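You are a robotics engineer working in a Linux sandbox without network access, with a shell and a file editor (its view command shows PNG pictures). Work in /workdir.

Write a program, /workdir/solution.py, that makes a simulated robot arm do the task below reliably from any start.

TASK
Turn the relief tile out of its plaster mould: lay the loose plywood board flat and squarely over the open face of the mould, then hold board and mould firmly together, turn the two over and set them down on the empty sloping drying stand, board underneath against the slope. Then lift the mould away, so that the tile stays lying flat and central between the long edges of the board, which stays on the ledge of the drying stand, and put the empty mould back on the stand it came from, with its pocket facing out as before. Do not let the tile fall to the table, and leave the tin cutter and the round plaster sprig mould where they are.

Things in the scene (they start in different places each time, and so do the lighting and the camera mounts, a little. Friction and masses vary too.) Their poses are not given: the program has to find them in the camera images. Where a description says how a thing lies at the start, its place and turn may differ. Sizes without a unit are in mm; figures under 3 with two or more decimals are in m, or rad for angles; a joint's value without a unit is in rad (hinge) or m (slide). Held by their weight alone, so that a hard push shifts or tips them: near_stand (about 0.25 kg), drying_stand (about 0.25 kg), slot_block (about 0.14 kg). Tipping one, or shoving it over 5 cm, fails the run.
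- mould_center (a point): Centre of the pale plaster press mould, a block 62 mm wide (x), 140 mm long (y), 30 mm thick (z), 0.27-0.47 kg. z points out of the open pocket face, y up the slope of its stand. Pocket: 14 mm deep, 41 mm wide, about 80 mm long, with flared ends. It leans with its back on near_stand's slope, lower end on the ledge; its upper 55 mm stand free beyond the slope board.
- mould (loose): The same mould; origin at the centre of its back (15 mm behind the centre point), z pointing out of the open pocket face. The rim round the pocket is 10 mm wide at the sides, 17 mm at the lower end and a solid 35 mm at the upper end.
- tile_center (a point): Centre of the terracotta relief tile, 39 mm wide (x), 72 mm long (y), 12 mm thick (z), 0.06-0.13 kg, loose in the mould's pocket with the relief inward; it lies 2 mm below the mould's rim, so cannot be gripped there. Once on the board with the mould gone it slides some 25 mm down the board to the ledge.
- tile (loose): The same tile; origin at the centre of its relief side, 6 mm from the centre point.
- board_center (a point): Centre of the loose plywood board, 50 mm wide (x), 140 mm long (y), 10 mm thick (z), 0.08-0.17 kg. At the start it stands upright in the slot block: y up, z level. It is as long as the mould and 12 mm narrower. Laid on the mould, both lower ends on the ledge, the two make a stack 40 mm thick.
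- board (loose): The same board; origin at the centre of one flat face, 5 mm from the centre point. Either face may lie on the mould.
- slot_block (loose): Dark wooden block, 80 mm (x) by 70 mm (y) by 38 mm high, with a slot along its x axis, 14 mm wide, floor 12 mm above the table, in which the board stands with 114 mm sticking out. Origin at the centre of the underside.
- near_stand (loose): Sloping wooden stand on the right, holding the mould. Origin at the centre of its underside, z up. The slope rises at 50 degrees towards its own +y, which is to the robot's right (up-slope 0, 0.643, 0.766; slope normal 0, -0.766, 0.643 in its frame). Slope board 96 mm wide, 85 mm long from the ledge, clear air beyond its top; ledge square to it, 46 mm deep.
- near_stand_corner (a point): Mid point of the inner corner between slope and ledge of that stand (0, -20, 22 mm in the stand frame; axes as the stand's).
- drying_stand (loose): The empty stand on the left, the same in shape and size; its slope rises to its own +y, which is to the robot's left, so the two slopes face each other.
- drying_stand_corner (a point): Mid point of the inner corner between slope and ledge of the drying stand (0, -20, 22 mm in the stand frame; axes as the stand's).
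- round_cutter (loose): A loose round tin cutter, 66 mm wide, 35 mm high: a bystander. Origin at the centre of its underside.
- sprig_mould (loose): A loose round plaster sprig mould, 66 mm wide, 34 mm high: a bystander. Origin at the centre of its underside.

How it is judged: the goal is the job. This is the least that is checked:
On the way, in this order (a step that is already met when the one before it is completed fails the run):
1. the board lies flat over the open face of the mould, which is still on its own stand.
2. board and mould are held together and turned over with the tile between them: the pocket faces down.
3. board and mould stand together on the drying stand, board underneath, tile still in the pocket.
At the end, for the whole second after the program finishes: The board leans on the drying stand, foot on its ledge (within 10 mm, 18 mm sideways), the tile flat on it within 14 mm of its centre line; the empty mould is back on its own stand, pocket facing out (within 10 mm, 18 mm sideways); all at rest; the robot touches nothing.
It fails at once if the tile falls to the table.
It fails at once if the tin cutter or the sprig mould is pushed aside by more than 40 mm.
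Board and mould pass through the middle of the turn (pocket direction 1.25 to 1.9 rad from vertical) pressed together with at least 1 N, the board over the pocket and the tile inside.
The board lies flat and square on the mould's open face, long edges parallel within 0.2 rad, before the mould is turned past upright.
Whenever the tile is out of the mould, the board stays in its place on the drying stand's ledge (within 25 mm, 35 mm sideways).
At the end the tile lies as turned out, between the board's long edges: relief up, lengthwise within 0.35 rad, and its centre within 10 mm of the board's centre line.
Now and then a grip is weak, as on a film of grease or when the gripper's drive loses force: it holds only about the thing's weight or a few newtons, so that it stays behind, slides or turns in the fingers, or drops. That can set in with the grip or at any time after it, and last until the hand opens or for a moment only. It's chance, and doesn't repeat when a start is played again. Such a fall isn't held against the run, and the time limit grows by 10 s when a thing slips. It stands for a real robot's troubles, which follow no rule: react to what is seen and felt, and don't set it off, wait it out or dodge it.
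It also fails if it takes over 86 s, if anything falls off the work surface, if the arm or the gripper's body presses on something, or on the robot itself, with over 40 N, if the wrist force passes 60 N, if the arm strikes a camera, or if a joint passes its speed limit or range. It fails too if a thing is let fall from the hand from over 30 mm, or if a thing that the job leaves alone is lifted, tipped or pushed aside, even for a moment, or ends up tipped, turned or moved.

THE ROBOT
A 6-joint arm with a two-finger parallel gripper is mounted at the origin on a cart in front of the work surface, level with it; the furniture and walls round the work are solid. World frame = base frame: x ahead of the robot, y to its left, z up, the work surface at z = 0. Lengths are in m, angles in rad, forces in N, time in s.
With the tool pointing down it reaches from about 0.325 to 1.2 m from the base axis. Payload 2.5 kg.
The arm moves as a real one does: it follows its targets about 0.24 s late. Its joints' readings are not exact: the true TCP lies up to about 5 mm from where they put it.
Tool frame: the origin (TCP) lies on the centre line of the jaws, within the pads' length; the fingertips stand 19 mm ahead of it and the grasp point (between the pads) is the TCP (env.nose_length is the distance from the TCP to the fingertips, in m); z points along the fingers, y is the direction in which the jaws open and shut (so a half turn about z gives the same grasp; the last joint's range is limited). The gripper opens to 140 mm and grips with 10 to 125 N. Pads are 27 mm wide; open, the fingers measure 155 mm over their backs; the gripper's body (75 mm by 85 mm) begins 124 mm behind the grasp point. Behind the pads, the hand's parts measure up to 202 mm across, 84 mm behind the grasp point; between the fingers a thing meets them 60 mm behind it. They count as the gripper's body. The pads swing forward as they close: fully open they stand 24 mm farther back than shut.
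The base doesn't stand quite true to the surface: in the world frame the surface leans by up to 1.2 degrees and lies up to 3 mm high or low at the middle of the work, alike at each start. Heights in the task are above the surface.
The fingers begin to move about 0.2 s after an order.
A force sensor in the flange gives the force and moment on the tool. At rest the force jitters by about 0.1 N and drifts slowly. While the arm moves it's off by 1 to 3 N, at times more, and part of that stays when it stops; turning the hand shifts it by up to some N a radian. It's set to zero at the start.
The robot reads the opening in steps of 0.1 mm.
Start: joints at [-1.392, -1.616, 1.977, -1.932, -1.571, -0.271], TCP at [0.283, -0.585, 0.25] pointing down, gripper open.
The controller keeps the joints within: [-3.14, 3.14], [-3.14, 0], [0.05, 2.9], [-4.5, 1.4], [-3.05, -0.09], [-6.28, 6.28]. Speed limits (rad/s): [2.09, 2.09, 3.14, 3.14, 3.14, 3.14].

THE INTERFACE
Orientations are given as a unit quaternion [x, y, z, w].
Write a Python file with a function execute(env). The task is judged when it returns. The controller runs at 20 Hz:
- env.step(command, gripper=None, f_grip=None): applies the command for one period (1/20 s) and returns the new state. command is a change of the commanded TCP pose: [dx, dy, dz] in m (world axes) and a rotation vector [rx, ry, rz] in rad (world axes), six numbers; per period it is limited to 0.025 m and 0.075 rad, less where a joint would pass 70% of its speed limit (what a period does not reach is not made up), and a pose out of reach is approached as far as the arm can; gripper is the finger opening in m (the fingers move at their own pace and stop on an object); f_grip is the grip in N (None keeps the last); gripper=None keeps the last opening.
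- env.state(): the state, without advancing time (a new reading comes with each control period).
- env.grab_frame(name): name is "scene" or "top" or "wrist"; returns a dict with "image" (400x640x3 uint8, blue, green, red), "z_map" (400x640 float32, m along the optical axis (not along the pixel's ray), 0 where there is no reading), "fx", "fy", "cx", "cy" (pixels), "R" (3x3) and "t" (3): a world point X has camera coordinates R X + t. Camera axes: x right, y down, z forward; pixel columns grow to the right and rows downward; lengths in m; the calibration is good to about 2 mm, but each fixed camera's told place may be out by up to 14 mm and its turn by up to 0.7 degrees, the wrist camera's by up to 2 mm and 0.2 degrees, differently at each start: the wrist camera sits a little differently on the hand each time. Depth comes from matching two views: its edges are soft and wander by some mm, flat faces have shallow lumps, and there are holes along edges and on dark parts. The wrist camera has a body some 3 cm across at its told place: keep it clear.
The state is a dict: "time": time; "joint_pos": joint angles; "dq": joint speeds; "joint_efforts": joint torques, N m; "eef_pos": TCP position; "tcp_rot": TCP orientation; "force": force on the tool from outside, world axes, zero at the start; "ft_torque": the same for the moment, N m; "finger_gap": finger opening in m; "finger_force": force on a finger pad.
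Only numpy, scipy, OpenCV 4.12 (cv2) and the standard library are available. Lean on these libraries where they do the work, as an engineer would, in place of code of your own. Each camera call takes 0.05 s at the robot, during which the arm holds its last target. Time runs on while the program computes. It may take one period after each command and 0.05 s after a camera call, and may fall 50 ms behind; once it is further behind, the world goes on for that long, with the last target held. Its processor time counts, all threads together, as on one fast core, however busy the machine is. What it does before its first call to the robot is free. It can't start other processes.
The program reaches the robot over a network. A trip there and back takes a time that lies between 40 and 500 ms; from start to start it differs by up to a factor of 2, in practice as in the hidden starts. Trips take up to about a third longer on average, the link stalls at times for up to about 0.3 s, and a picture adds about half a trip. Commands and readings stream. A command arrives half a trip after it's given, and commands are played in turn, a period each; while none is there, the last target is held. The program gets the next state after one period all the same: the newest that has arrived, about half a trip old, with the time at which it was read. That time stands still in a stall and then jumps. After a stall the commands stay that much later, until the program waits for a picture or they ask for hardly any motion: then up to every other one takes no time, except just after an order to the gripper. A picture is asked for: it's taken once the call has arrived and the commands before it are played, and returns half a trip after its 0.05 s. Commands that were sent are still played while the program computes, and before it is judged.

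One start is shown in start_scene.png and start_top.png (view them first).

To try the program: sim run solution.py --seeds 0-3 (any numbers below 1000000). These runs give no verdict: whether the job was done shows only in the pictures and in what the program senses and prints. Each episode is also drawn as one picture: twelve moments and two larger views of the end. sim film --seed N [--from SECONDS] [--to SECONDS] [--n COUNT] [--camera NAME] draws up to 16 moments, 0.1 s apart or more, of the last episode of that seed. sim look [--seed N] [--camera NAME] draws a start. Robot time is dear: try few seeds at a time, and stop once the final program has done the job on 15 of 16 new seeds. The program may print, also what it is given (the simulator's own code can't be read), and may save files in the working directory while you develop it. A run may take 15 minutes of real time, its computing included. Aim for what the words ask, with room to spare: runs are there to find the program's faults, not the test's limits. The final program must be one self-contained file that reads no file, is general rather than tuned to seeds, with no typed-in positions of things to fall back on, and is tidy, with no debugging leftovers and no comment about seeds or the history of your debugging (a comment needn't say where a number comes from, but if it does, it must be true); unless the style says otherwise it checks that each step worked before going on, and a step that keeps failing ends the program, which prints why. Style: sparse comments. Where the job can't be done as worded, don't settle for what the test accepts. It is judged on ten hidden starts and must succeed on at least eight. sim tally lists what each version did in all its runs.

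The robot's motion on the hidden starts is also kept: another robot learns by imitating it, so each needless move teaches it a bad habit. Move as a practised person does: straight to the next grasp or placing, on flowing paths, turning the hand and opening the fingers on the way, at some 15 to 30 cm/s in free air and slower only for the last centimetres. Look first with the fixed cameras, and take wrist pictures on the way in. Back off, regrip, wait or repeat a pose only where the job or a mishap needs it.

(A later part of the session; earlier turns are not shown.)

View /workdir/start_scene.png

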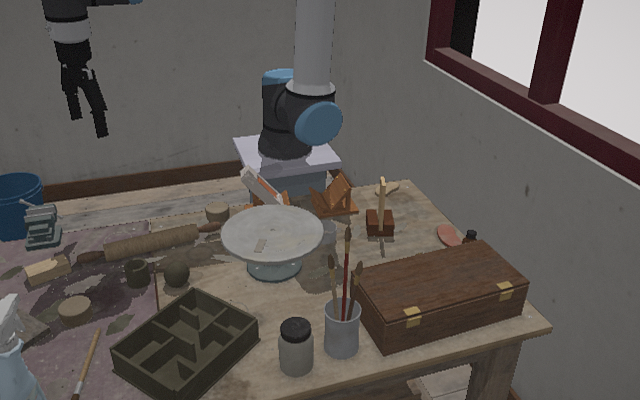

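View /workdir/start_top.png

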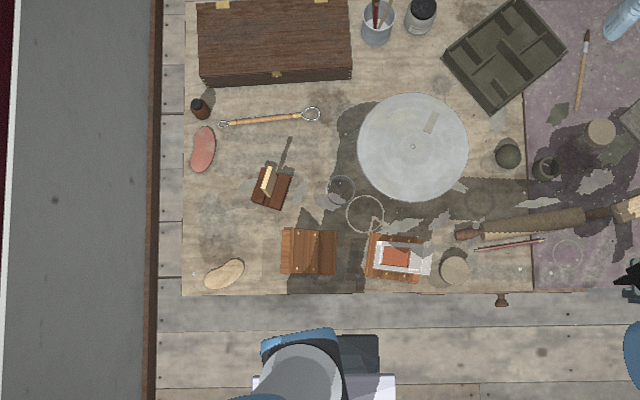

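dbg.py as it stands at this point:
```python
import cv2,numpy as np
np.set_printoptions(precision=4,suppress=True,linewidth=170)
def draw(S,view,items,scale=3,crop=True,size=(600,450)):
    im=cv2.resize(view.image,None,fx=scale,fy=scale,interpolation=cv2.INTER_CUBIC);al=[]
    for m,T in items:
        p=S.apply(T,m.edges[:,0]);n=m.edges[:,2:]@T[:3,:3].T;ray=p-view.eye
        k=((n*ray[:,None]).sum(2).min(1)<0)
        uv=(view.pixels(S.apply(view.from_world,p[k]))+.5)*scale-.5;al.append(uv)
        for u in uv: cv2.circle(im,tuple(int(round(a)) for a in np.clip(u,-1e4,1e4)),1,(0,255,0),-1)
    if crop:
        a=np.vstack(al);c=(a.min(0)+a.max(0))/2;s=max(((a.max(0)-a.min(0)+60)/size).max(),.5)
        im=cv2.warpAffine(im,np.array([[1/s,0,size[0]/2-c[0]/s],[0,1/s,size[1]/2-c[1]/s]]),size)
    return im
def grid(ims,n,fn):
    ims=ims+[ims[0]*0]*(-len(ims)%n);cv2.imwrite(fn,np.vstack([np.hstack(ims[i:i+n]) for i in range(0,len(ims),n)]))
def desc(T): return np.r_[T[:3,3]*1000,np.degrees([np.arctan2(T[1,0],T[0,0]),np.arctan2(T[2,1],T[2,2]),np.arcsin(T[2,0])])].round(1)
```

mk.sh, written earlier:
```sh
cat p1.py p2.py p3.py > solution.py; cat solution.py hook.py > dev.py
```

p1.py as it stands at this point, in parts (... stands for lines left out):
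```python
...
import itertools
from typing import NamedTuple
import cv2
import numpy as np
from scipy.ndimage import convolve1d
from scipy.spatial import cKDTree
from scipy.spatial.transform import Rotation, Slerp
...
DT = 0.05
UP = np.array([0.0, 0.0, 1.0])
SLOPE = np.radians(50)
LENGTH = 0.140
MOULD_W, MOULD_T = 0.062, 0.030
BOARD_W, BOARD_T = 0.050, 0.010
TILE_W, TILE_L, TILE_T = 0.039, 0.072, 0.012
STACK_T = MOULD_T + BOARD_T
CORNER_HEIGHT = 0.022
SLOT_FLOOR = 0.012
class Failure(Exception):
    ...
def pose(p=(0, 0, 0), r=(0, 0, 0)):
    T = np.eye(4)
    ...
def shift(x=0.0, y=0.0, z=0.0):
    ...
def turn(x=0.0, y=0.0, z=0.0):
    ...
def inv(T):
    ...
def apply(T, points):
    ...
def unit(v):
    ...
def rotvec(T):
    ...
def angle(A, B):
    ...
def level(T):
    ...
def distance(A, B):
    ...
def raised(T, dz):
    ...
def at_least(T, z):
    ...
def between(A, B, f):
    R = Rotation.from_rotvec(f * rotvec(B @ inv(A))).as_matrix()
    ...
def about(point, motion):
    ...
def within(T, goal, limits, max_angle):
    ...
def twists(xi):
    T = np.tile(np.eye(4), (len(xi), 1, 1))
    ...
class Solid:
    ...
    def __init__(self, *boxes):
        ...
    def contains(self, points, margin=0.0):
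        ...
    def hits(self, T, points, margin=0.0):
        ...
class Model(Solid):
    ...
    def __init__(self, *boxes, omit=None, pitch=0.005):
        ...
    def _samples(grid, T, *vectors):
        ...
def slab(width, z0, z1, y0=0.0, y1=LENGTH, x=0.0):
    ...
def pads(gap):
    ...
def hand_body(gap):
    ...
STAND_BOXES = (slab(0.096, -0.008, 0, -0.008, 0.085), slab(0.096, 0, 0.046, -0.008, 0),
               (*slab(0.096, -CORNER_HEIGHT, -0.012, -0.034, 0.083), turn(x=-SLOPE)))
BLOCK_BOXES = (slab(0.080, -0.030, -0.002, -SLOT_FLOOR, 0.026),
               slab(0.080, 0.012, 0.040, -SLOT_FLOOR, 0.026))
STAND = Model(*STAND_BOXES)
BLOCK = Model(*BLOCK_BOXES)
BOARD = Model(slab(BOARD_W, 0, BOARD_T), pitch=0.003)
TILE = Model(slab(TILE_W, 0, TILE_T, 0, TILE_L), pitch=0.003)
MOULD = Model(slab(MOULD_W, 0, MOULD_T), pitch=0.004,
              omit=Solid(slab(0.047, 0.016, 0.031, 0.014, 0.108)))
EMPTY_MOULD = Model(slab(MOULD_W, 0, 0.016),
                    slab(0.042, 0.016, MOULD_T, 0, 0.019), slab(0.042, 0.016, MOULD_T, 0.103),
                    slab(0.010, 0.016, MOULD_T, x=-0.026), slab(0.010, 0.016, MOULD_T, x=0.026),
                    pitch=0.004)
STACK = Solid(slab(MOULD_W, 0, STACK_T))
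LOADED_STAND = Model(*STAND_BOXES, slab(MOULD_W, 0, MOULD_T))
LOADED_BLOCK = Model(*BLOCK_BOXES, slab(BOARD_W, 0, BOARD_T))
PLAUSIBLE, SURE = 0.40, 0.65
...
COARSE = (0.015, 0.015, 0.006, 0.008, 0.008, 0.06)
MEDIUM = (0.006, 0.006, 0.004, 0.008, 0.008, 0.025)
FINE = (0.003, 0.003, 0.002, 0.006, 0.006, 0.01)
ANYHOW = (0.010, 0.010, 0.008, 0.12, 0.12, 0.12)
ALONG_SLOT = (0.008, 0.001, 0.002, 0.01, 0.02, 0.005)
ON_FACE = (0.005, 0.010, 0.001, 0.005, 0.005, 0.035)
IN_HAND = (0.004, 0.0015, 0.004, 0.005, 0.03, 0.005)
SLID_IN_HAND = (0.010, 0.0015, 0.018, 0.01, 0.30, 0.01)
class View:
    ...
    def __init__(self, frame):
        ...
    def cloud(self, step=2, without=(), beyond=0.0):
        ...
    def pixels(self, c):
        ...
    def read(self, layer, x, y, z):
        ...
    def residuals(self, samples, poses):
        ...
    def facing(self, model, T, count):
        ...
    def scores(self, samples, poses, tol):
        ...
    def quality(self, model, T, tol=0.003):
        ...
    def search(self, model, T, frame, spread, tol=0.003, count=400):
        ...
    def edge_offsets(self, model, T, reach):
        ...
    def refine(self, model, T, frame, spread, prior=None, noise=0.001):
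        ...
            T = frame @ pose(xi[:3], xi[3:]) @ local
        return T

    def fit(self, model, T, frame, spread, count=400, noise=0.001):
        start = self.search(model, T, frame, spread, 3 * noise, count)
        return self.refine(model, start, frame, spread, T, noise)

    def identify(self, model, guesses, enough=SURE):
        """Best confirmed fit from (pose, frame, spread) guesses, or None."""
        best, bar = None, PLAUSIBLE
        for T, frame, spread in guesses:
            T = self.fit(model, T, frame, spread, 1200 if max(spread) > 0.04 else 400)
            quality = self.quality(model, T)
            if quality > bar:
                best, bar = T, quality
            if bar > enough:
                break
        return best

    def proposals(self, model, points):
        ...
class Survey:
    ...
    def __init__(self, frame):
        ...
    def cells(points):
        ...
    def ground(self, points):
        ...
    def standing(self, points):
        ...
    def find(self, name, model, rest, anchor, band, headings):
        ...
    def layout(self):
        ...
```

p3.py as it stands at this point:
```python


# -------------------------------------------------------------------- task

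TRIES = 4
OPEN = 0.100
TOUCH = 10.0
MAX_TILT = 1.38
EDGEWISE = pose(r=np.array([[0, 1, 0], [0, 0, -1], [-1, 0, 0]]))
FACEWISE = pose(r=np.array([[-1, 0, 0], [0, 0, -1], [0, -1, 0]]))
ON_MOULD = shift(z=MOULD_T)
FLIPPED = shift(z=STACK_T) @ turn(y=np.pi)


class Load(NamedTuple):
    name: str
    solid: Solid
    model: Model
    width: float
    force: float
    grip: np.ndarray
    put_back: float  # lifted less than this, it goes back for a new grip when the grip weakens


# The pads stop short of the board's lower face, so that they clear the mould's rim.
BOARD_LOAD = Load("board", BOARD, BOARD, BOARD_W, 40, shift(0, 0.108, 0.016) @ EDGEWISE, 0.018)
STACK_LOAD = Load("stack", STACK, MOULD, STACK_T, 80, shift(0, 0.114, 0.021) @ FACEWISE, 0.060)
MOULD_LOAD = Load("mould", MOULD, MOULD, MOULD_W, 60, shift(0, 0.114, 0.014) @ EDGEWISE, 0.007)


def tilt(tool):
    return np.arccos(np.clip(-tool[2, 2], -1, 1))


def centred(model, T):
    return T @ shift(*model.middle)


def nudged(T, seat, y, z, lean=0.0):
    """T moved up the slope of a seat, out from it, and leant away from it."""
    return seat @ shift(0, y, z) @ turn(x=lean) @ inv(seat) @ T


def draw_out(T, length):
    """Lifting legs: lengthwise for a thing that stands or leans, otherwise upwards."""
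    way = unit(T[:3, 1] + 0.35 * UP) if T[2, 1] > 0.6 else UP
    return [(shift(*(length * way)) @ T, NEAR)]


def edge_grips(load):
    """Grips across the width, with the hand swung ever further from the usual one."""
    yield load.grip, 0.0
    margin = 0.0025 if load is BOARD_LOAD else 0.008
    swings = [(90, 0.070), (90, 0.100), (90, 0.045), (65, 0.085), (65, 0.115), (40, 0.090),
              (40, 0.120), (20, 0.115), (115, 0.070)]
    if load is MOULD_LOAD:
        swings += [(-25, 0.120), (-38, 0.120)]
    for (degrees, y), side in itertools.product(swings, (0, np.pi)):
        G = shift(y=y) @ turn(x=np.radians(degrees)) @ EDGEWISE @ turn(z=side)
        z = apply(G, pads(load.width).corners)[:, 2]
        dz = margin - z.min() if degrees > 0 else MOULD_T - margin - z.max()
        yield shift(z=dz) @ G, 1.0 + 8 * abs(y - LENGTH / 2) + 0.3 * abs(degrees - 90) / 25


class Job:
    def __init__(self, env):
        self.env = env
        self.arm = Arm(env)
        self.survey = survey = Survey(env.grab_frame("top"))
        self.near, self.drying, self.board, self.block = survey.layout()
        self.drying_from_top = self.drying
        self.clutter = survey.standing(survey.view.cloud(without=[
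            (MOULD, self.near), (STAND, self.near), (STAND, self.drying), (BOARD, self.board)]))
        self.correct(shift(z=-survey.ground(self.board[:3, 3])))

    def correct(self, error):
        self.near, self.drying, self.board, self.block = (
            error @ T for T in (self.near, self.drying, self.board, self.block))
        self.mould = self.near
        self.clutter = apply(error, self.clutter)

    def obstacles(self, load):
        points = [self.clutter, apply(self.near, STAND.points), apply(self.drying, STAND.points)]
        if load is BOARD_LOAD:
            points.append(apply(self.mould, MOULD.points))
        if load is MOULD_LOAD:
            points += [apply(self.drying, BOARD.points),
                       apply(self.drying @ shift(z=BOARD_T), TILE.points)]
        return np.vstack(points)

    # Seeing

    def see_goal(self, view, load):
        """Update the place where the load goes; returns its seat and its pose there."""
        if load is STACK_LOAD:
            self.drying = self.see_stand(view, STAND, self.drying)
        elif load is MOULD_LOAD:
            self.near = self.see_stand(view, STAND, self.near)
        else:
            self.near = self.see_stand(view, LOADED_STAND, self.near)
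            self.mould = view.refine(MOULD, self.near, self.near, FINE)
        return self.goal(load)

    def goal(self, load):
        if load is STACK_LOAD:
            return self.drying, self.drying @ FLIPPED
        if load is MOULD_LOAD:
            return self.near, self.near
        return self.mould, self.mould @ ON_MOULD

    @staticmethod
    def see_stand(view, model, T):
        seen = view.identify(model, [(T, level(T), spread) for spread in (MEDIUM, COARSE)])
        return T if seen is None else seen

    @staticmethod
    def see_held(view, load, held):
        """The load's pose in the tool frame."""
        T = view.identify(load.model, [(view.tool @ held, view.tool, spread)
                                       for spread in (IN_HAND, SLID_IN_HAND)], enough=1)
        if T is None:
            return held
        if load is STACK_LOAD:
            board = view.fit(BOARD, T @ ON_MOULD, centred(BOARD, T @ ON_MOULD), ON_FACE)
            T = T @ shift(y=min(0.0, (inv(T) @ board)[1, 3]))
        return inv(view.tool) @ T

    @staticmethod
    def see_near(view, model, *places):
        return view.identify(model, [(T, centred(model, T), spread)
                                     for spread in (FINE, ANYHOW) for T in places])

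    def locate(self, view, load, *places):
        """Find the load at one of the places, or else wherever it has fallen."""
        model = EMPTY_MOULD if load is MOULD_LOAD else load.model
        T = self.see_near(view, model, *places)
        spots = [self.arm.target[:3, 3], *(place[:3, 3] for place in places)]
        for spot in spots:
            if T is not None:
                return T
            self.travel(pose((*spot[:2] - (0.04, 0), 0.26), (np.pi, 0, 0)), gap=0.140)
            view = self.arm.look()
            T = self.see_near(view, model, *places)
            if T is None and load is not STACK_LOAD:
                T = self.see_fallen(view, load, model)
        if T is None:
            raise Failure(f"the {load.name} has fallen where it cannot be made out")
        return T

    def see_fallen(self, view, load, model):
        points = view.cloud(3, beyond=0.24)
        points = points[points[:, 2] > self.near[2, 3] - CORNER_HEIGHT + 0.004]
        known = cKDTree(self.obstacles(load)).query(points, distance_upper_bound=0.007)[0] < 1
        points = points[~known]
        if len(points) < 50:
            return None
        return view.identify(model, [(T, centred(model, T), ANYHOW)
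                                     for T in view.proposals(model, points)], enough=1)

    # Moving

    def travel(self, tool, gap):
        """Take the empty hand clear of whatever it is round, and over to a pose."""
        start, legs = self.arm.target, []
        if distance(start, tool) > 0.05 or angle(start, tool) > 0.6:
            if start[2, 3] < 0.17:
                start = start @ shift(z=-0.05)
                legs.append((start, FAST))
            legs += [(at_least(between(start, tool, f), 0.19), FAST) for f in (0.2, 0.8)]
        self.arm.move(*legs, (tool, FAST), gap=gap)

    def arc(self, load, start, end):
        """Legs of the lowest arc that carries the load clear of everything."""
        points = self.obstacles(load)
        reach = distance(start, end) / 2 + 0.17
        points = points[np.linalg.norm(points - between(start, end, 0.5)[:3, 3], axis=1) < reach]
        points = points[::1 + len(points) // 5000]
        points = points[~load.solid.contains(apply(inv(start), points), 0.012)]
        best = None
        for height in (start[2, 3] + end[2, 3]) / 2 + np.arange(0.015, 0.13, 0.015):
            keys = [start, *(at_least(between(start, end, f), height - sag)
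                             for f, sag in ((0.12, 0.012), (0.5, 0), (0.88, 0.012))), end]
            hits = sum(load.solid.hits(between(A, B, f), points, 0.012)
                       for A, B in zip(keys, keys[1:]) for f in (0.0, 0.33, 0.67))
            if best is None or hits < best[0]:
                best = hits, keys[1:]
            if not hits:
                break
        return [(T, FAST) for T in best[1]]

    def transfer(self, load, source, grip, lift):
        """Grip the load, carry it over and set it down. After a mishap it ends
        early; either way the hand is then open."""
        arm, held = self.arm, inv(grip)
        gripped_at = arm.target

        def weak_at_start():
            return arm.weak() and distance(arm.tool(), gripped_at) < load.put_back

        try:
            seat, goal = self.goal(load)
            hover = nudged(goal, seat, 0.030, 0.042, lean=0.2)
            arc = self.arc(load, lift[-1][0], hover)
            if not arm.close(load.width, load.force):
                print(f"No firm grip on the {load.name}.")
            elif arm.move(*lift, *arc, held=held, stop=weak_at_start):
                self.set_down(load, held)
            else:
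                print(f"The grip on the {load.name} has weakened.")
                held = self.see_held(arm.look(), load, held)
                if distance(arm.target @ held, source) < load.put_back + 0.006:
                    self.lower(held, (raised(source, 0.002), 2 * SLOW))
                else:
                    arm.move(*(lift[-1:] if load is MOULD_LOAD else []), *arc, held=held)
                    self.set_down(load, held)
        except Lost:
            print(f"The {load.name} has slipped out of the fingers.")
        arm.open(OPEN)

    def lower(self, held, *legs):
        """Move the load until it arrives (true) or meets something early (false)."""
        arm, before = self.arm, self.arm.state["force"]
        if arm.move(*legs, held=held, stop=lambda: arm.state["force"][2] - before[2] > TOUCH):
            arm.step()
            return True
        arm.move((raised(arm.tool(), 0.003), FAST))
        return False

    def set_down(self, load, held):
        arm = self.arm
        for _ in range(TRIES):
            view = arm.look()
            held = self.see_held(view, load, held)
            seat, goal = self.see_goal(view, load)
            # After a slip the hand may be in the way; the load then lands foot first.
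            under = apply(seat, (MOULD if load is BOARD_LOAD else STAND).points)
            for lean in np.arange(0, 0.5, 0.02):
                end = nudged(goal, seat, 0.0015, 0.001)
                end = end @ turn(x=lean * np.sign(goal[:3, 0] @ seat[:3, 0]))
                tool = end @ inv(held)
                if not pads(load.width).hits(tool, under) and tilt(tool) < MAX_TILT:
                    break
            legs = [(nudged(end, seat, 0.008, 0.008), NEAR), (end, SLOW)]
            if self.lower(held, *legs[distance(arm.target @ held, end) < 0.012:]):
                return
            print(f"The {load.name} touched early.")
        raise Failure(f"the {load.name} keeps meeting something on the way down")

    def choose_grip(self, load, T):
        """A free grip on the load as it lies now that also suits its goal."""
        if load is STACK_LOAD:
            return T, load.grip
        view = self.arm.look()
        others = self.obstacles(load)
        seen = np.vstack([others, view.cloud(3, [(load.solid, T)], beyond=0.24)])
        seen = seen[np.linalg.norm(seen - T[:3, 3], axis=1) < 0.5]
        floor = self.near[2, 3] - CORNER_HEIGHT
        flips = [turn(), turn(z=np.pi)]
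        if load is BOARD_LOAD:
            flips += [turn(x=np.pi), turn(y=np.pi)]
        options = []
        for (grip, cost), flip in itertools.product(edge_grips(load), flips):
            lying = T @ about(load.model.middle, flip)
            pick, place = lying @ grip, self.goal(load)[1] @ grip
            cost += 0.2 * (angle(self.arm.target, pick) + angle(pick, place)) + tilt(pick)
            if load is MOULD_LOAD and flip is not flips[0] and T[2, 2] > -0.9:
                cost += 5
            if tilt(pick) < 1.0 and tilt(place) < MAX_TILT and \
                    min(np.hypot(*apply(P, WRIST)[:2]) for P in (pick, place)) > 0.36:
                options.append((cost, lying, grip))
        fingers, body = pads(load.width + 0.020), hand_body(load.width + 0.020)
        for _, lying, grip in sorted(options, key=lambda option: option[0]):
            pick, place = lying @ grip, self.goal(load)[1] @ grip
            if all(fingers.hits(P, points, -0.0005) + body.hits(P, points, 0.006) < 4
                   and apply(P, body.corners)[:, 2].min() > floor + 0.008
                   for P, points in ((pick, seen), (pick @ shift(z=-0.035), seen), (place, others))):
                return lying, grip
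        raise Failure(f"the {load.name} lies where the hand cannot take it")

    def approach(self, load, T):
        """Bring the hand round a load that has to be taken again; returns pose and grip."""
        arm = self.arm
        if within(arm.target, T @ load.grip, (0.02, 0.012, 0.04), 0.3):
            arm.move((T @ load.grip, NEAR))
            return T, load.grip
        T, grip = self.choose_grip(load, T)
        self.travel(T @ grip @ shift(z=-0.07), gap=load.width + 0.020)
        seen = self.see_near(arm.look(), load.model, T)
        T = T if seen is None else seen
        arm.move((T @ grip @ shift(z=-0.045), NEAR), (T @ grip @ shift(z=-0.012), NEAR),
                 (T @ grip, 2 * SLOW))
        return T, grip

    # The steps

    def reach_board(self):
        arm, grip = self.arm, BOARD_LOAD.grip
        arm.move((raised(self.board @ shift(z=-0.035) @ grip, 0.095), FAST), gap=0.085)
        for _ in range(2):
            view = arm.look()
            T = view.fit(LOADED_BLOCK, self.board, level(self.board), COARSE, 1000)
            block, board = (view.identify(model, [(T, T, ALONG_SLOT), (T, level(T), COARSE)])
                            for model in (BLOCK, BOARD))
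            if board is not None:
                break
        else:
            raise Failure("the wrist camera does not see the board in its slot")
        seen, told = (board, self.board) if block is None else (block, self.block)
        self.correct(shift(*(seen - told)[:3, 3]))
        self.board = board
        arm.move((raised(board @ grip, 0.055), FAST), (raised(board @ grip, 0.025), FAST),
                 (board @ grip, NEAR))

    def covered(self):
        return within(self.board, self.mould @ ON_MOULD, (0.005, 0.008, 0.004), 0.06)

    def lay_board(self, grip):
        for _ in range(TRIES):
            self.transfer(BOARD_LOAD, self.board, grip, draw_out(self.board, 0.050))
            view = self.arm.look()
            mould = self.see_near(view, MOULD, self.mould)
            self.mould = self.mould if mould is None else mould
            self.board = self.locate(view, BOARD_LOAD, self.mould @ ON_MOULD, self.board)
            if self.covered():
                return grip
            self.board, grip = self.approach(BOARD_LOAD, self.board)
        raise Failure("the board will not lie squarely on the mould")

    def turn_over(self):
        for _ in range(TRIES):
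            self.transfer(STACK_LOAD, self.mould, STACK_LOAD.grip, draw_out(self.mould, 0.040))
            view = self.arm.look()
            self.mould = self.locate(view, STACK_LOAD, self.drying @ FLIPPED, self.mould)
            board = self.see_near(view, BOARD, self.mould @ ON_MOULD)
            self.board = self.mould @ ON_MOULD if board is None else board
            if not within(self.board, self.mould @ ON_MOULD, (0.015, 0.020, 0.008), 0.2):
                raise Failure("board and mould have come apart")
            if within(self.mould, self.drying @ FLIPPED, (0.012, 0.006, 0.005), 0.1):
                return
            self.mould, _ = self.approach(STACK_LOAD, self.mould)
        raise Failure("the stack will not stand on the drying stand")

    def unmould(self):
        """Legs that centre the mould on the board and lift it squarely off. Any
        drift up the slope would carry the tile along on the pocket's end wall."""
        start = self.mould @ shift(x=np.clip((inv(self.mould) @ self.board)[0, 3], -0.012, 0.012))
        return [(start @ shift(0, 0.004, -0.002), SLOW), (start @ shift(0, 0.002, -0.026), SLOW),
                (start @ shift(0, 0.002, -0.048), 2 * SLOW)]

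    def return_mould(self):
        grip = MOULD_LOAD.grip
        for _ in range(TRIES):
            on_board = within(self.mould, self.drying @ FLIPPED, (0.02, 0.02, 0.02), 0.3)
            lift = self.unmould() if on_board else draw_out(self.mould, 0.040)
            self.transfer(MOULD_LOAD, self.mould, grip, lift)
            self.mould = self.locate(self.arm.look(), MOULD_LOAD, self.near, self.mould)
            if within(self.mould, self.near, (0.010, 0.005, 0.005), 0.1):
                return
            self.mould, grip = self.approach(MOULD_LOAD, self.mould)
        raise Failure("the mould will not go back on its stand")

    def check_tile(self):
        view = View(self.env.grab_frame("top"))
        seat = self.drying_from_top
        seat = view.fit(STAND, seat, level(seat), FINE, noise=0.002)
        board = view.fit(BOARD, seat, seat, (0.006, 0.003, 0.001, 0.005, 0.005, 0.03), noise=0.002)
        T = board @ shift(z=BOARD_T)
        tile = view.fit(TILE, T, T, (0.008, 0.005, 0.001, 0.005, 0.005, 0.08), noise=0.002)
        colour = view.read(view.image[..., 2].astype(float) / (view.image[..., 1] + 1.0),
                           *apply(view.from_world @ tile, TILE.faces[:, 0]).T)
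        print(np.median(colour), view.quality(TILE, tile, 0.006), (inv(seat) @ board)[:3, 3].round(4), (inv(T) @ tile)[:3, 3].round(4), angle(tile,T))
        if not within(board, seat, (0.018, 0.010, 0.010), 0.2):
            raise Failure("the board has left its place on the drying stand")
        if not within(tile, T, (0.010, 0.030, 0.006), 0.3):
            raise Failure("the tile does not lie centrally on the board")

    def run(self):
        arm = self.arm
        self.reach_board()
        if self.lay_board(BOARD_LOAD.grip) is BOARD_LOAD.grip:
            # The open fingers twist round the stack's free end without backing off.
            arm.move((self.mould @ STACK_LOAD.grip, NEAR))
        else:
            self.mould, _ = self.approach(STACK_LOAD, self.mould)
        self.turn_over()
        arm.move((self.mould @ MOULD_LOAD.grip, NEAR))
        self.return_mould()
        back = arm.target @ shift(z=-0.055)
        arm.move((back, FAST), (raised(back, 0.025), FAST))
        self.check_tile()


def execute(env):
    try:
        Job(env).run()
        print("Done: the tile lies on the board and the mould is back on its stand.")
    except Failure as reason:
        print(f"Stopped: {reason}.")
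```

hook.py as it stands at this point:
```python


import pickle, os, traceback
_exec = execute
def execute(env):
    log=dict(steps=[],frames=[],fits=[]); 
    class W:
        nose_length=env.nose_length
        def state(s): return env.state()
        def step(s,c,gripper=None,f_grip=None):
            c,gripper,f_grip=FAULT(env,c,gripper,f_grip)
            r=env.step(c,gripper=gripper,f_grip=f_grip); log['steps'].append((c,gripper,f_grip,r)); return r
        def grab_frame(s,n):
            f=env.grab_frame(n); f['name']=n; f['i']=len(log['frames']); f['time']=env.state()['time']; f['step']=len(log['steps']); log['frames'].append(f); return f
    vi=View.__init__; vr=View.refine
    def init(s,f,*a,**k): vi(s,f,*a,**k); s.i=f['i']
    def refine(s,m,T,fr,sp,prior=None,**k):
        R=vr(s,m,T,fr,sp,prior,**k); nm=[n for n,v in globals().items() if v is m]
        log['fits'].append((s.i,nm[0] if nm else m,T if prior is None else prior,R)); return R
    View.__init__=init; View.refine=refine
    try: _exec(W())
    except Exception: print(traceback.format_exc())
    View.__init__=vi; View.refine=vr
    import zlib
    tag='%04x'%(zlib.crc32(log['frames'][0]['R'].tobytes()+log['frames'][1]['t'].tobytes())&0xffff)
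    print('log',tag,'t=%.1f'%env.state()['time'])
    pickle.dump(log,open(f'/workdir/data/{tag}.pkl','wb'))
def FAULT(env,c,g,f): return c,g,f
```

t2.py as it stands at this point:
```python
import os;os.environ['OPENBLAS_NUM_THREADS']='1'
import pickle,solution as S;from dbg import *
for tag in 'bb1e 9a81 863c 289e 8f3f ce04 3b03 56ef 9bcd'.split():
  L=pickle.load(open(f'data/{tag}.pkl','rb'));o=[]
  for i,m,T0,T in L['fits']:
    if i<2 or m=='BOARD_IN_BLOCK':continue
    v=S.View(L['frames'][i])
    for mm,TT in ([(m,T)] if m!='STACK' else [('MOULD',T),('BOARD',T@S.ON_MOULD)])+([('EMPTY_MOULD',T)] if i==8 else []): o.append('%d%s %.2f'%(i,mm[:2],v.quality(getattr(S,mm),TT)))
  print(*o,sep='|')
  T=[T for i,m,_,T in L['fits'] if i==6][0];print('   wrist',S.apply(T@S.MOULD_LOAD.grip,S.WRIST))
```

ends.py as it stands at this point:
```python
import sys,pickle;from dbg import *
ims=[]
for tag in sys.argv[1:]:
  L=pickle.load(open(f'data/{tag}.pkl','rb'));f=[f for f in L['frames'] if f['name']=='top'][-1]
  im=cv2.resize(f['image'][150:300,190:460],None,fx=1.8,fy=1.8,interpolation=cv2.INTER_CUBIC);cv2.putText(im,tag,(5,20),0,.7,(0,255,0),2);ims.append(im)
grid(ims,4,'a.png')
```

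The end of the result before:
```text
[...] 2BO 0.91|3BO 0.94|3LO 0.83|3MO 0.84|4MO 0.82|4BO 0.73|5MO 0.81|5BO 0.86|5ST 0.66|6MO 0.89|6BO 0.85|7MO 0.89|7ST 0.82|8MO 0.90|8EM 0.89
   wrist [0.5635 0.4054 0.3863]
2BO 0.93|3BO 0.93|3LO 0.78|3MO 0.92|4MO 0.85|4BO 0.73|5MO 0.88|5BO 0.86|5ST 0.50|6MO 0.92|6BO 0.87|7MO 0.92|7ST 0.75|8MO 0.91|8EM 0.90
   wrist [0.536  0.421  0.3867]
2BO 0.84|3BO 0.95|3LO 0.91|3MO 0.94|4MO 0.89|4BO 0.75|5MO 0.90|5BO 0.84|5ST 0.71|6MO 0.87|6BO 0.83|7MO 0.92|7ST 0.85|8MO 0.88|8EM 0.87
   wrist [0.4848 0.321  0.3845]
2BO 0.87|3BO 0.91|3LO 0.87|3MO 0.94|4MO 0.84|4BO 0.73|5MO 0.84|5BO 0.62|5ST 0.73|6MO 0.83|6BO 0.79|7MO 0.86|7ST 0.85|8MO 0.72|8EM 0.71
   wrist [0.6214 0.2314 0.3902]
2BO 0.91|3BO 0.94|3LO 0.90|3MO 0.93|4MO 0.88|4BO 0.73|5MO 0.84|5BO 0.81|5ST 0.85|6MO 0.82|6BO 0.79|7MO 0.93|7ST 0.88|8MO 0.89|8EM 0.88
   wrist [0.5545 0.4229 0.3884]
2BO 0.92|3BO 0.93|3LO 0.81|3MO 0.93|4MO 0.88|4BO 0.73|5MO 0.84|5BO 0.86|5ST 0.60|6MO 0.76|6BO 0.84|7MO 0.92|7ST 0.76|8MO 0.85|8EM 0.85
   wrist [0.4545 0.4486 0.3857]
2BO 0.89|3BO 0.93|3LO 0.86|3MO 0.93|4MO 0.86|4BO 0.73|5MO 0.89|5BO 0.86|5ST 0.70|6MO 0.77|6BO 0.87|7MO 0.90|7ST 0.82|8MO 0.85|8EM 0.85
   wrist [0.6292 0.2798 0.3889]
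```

```bash
cd /workdir; python3 - <<'E'
s=open('p1.py').read()
s=s.replace("guesses, enough=SURE):","guesses, bar=PLAUSIBLE, enough=SURE):").replace("best, bar = None, PLAUSIBLE","best = None")
open('p1.py','w').write(s)
s=open('p3.py').read()
s=s.replace("for spread in (MEDIUM, COARSE)])","for spread in (MEDIUM, COARSE)], bar=0.2)")
s=s.replace('''        arm.move((raised(arm.tool(), 0.003), FAST))
        return False''','''        touched_at = arm.tool()
        arm.step(between(arm.target, touched_at, min(1.0, 0.024 / max(distance(arm.target, touched_at), 1e-6))))
        arm.move((raised(touched_at, 0.002), FAST))
        return distance(touched_at @ held, legs[-1][0]) < 0.003''')
open('p3.py','w').write(s)
E
sh mk.sh; sim run dev.py --seeds 5,9,10 | tee out.txt; python3 ends.py $(grep -o 'log ....' out.txt | cut -c5-)
```

View /workdir/a.png

```text
seed 5: ran (1.7 s)
  peaks (forces smoothed over 0.04 s; joint_speed as a share of its limit): {'wrist_N': 0.04, 'joint_speed': 0.0}
  printed:
    Traceback (most recent call last):
      File "/workdir/dev.py", line 955, in execute
        try: _exec(W())
             ~~~~~^^^^^
      File "/workdir/dev.py", line 931, in execute
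        Job(env).run()
        ~~~^^^^^
      File "/workdir/dev.py", line 604, in __init__
        self.near, self.drying, self.board, self.block = survey.layout()
                                                         ~~~~~~~~~~~~~^^
      File "/workdir/dev.py", line 435, in layout
        near = self.find("mould", LOADED_STAND, seat, (0, LENGTH, MOULD_T), (0.132, 0.165),
      File "/workdir/dev.py", line 430, in find
        return self.view.fit(model, T, level(T), (0.004, 0.004, 0.002, 0.004, 0.004, 0.08), 200, 0.002)
               ~~~~~~~~~~~~~^^^^^^^^^^^^^^^^^^^^^^^^^^^^^^^^^^^^^^^^^^^^^^^^^^^^^^^^^^^^^^^^^^^^^^^^^^^
      File "/workdir/dev.py", line 347, in fit
        return self.refine(model, start, frame, spread, T, noise)
               ~~~~~~~~~~~^^^^^^^^^^^^^^^^^^^^^^^^^^^^^^^^^^^^^^^
    TypeError: execute.<locals>.refine() takes from 5 to 6 positional arguments but 7 were given
    
    log ce04 t=0.4
seed 9: ran (1.53 s)
  peaks (forces smoothed over 0.04 s; joint_speed as a share of its limit): {'wrist_N': 0.04, 'joint_speed': 0.0}
  printed:
    Traceback (most recent call last):
      File "/workdir/dev.py", line 955, in execute
        try: _exec(W())
             ~~~~~^^^^^
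      File "/workdir/dev.py", line 931, in execute
        Job(env).run()
        ~~~^^^^^
      File "/workdir/dev.py", line 604, in __init__
        self.near, self.drying, self.board, self.block = survey.layout()
                                                         ~~~~~~~~~~~~~^^
      File "/workdir/dev.py", line 435, in layout
        near = self.find("mould", LOADED_STAND, seat, (0, LENGTH, MOULD_T), (0.132, 0.165),
      File "/workdir/dev.py", line 430, in find
        return self.view.fit(model, T, level(T), (0.004, 0.004, 0.002, 0.004, 0.004, 0.08), 200, 0.002)
               ~~~~~~~~~~~~~^^^^^^^^^^^^^^^^^^^^^^^^^^^^^^^^^^^^^^^^^^^^^^^^^^^^^^^^^^^^^^^^^^^^^^^^^^^
      File "/workdir/dev.py", line 347, in fit
        return self.refine(model, start, frame, spread, T, noise)
               ~~~~~~~~~~~^^^^^^^^^^^^^^^^^^^^^^^^^^^^^^^^^^^^^^^
    TypeError: execute.<locals>.refine() takes from 5 to 6 positional arguments but 7 were given
    
    log 48be t=0.2
seed 10: ran (1.52 s)
  peaks (forces smoothed over 0.04 s; joint_speed as a share of its limit): {'wrist_N': 0.04, 'joint_speed': 0.0}
  printed:
    Traceback (most recent call last):
      File "/workdir/dev.py", line 955, in execute
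        try: _exec(W())
             ~~~~~^^^^^
      File "/workdir/dev.py", line 931, in execute
        Job(env).run()
        ~~~^^^^^
      File "/workdir/dev.py", line 604, in __init__
        self.near, self.drying, self.board, self.block = survey.layout()
                                                         ~~~~~~~~~~~~~^^
      File "/workdir/dev.py", line 435, in layout
        near = self.find("mould", LOADED_STAND, seat, (0, LENGTH, MOULD_T), (0.132, 0.165),
      File "/workdir/dev.py", line 430, in find
        return self.view.fit(model, T, level(T), (0.004, 0.004, 0.002, 0.004, 0.004, 0.08), 200, 0.002)
               ~~~~~~~~~~~~~^^^^^^^^^^^^^^^^^^^^^^^^^^^^^^^^^^^^^^^^^^^^^^^^^^^^^^^^^^^^^^^^^^^^^^^^^^^
      File "/workdir/dev.py", line 347, in fit
        return self.refine(model, start, frame, spread, T, noise)
               ~~~~~~~~~~~^^^^^^^^^^^^^^^^^^^^^^^^^^^^^^^^^^^^^^^
    TypeError: execute.<locals>.refine() takes from 5 to 6 positional arguments but 7 were given
    
    log 6aaf t=0.2
3 run
```

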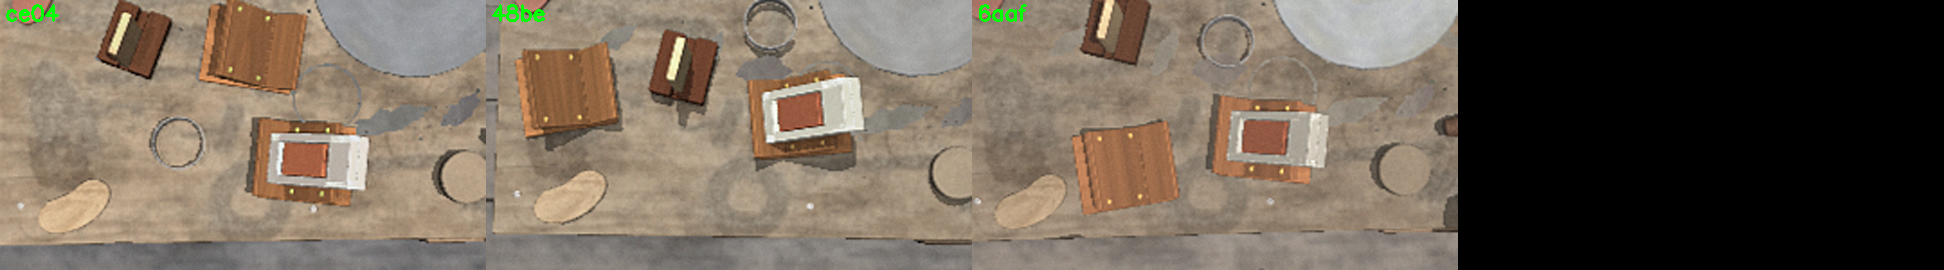

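```bash
cd /workdir; sed -i 's/prior=None,\*\*k)/prior=None,*a,**k)/; s/sp,prior,\*\*k)/sp,prior,*a,**k)/' hook.py; sh mk.sh; sim run dev.py --seeds 5,9,10 | tee out.txt; python3 ends.py $(grep -o 'log ....' out.txt | cut -c5-)
```

View /workdir/a.png

```text
seed 5: ran (8.59 s, 0.1 s of it while the program computed)
  peaks (forces smoothed over 0.04 s; joint_speed as a share of its limit): {'wrist_N': 10.62, 'joint_speed': 0.42}
  printed:
    Traceback (most recent call last):
      File "/workdir/dev.py", line 955, in execute
        try: _exec(W())
             ~~~~~^^^^^
      File "/workdir/dev.py", line 931, in execute
        Job(env).run()
        ~~~~~~~~~~~~^^
      File "/workdir/dev.py", line 916, in run
        if self.lay_board(BOARD_LOAD.grip) is BOARD_LOAD.grip:
           ~~~~~~~~~~~~~~^^^^^^^^^^^^^^^^^
      File "/workdir/dev.py", line 855, in lay_board
        self.transfer(BOARD_LOAD, self.board, grip, draw_out(self.board, 0.050))
        ~~~~~~~~~~~~~^^^^^^^^^^^^^^^^^^^^^^^^^^^^^^^^^^^^^^^^^^^^^^^^^^^^^^^^^^^
      File "/workdir/dev.py", line 741, in transfer
        self.set_down(load, held)
        ~~~~~~~~~~~~~^^^^^^^^^^^^
      File "/workdir/dev.py", line 780, in set_down
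        if self.lower(held, *legs[distance(arm.target @ held, end) < 0.012:]):
                             ~~~~^^^^^^^^^^^^^^^^^^^^^^^^^^^^^^^^^^^^^^^^^^^
    TypeError: slice indices must be integers or None or have an __index__ method
    
    log ce04 t=7.2
seed 9: ran (7.85 s, 0.06 s of it while the program computed)
  peaks (forces smoothed over 0.04 s; joint_speed as a share of its limit): {'wrist_N': 10.02, 'joint_speed': 0.4}
  printed:
    Traceback (most recent call last):
      File "/workdir/dev.py", line 955, in execute
        try: _exec(W())
             ~~~~~^^^^^
      File "/workdir/dev.py", line 931, in execute
        Job(env).run()
        ~~~~~~~~~~~~^^
      File "/workdir/dev.py", line 916, in run
        if self.lay_board(BOARD_LOAD.grip) is BOARD_LOAD.grip:
           ~~~~~~~~~~~~~~^^^^^^^^^^^^^^^^^
      File "/workdir/dev.py", line 855, in lay_board
        self.transfer(BOARD_LOAD, self.board, grip, draw_out(self.board, 0.050))
        ~~~~~~~~~~~~~^^^^^^^^^^^^^^^^^^^^^^^^^^^^^^^^^^^^^^^^^^^^^^^^^^^^^^^^^^^
      File "/workdir/dev.py", line 741, in transfer
        self.set_down(load, held)
        ~~~~~~~~~~~~~^^^^^^^^^^^^
      File "/workdir/dev.py", line 780, in set_down
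        if self.lower(held, *legs[distance(arm.target @ held, end) < 0.012:]):
                             ~~~~^^^^^^^^^^^^^^^^^^^^^^^^^^^^^^^^^^^^^^^^^^^
    TypeError: slice indices must be integers or None or have an __index__ method
    
    log 48be t=6.5
seed 10: ran (8.57 s, 0.07 s of it while the program computed)
  peaks (forces smoothed over 0.04 s; joint_speed as a share of its limit): {'wrist_N': 8.42, 'joint_speed': 0.4}
  printed:
    Traceback (most recent call last):
      File "/workdir/dev.py", line 955, in execute
        try: _exec(W())
             ~~~~~^^^^^
      File "/workdir/dev.py", line 931, in execute
        Job(env).run()
        ~~~~~~~~~~~~^^
      File "/workdir/dev.py", line 916, in run
        if self.lay_board(BOARD_LOAD.grip) is BOARD_LOAD.grip:
           ~~~~~~~~~~~~~~^^^^^^^^^^^^^^^^^
      File "/workdir/dev.py", line 855, in lay_board
        self.transfer(BOARD_LOAD, self.board, grip, draw_out(self.board, 0.050))
        ~~~~~~~~~~~~~^^^^^^^^^^^^^^^^^^^^^^^^^^^^^^^^^^^^^^^^^^^^^^^^^^^^^^^^^^^
      File "/workdir/dev.py", line 741, in transfer
        self.set_down(load, held)
        ~~~~~~~~~~~~~^^^^^^^^^^^^
      File "/workdir/dev.py", line 780, in set_down
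        if self.lower(held, *legs[distance(arm.target @ held, end) < 0.012:]):
                             ~~~~^^^^^^^^^^^^^^^^^^^^^^^^^^^^^^^^^^^^^^^^^^^
    TypeError: slice indices must be integers or None or have an __index__ method
    
    log 6aaf t=7.2
seed 5 drawn, picture: /workdir/pics/film_22_5.png
seed 9 drawn, picture: /workdir/pics/film_22_9.png
seed 10 drawn, picture: /workdir/pics/film_22_10.png
3 run
```

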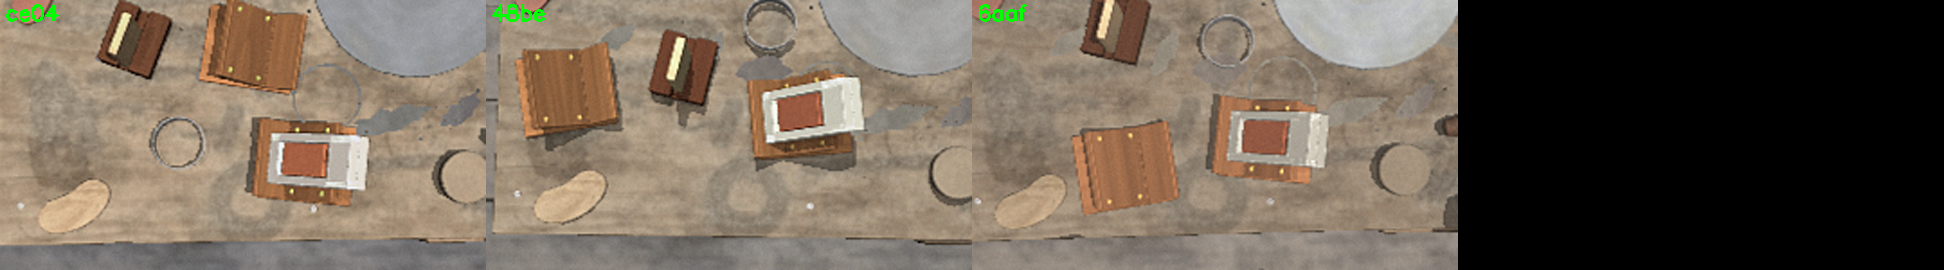

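```bash
cd /workdir; python3 - <<'E'
s=open('p3.py').read()
s=s.replace('''            legs = [(nudged(end, seat, 0.008, 0.008), NEAR), (end, SLOW)]
            if self.lower(held, *legs[distance(arm.target @ held, end) < 0.012:]):
''','''            far = distance(arm.target @ held, end) > 0.012
            approach = [(nudged(end, seat, 0.008, 0.008), NEAR)] if far else []
            if self.lower(held, *approach, (end, SLOW)):
''')
open('p3.py','w').write(s)
E
cat > replay.py <<'E'
import os;os.environ['OPENBLAS_NUM_THREADS']='1'
import sys,pickle,time,solution as S;from dbg import *
from scipy.spatial.transform import Rotation as Ro
class Env:
    def __init__(s,L):
        s.f={n:[f for f in L['frames'] if f['name']==n] for n in('top','wrist')};s.s=dict(L['steps'][0][3]);s.s['force']=np.zeros(3);s.t=time.process_time()
    def tick(s,w):
        d=time.process_time()-s.t
        if d>.04: print('   cpu %.2f before %s at %.1f'%(d,w,s.s['time']))
        s.t=time.process_time()
    def state(s): return dict(s.s)
    def step(s,c,gripper=None,f_grip=None):
        s.tick('step');assert np.linalg.norm(c[:3])<.025 and np.linalg.norm(c[3:])<.075,c
        s.s['time']+=.05;s.s['eef_pos']=s.s['eef_pos']+c[:3];s.s['tcp_rot']=(Ro.from_rotvec(c[3:])*Ro.from_quat(s.s['tcp_rot'])).as_quat()
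        if gripper is not None: s.s['finger_gap']=gripper or {l.force:l.width for l in(S.BOARD_LOAD,S.STACK_LOAD,S.MOULD_LOAD)}[f_grip];s.s['finger_force']=f_grip or 0
        return s.state()
    def grab_frame(s,n): s.tick(n);return s.f[n].pop(0)
for tag in sys.argv[1:]: print(tag);S.execute(Env(pickle.load(open(f'data/{tag}.pkl','rb'))))
E
sh mk.sh; python3 replay.py bb1e 289e
```

```text
bb1e
   cpu 0.25 before step at 0.3
   cpu 0.19 before step at 3.4
   cpu 0.19 before step at 6.2
   cpu 0.05 before step at 7.4
   cpu 0.29 before step at 12.0
   cpu 0.08 before step at 13.2
   cpu 0.19 before step at 18.7
1.620126582278481 0.85784110724926 [ 0.0059 -0.0006  0.0017] [-0.0029 -0.0014 -0.0008] 0.004380082834811993
Done: the tile lies on the board and the mould is back on its stand.
289e
   cpu 0.14 before step at 0.3
   cpu 0.16 before step at 3.5
   cpu 0.20 before step at 6.2
   cpu 0.07 before step at 7.4
   cpu 0.31 before step at 11.8
   cpu 0.07 before step at 13.0
   cpu 0.15 before step at 18.3
1.625 0.9170731925964355 [ 0.0053 -0.0059  0.0003] [ 0.0009  0.0065 -0.0022] 0.0029179860185236757
Done: the tile lies on the board and the mould is back on its stand.
```

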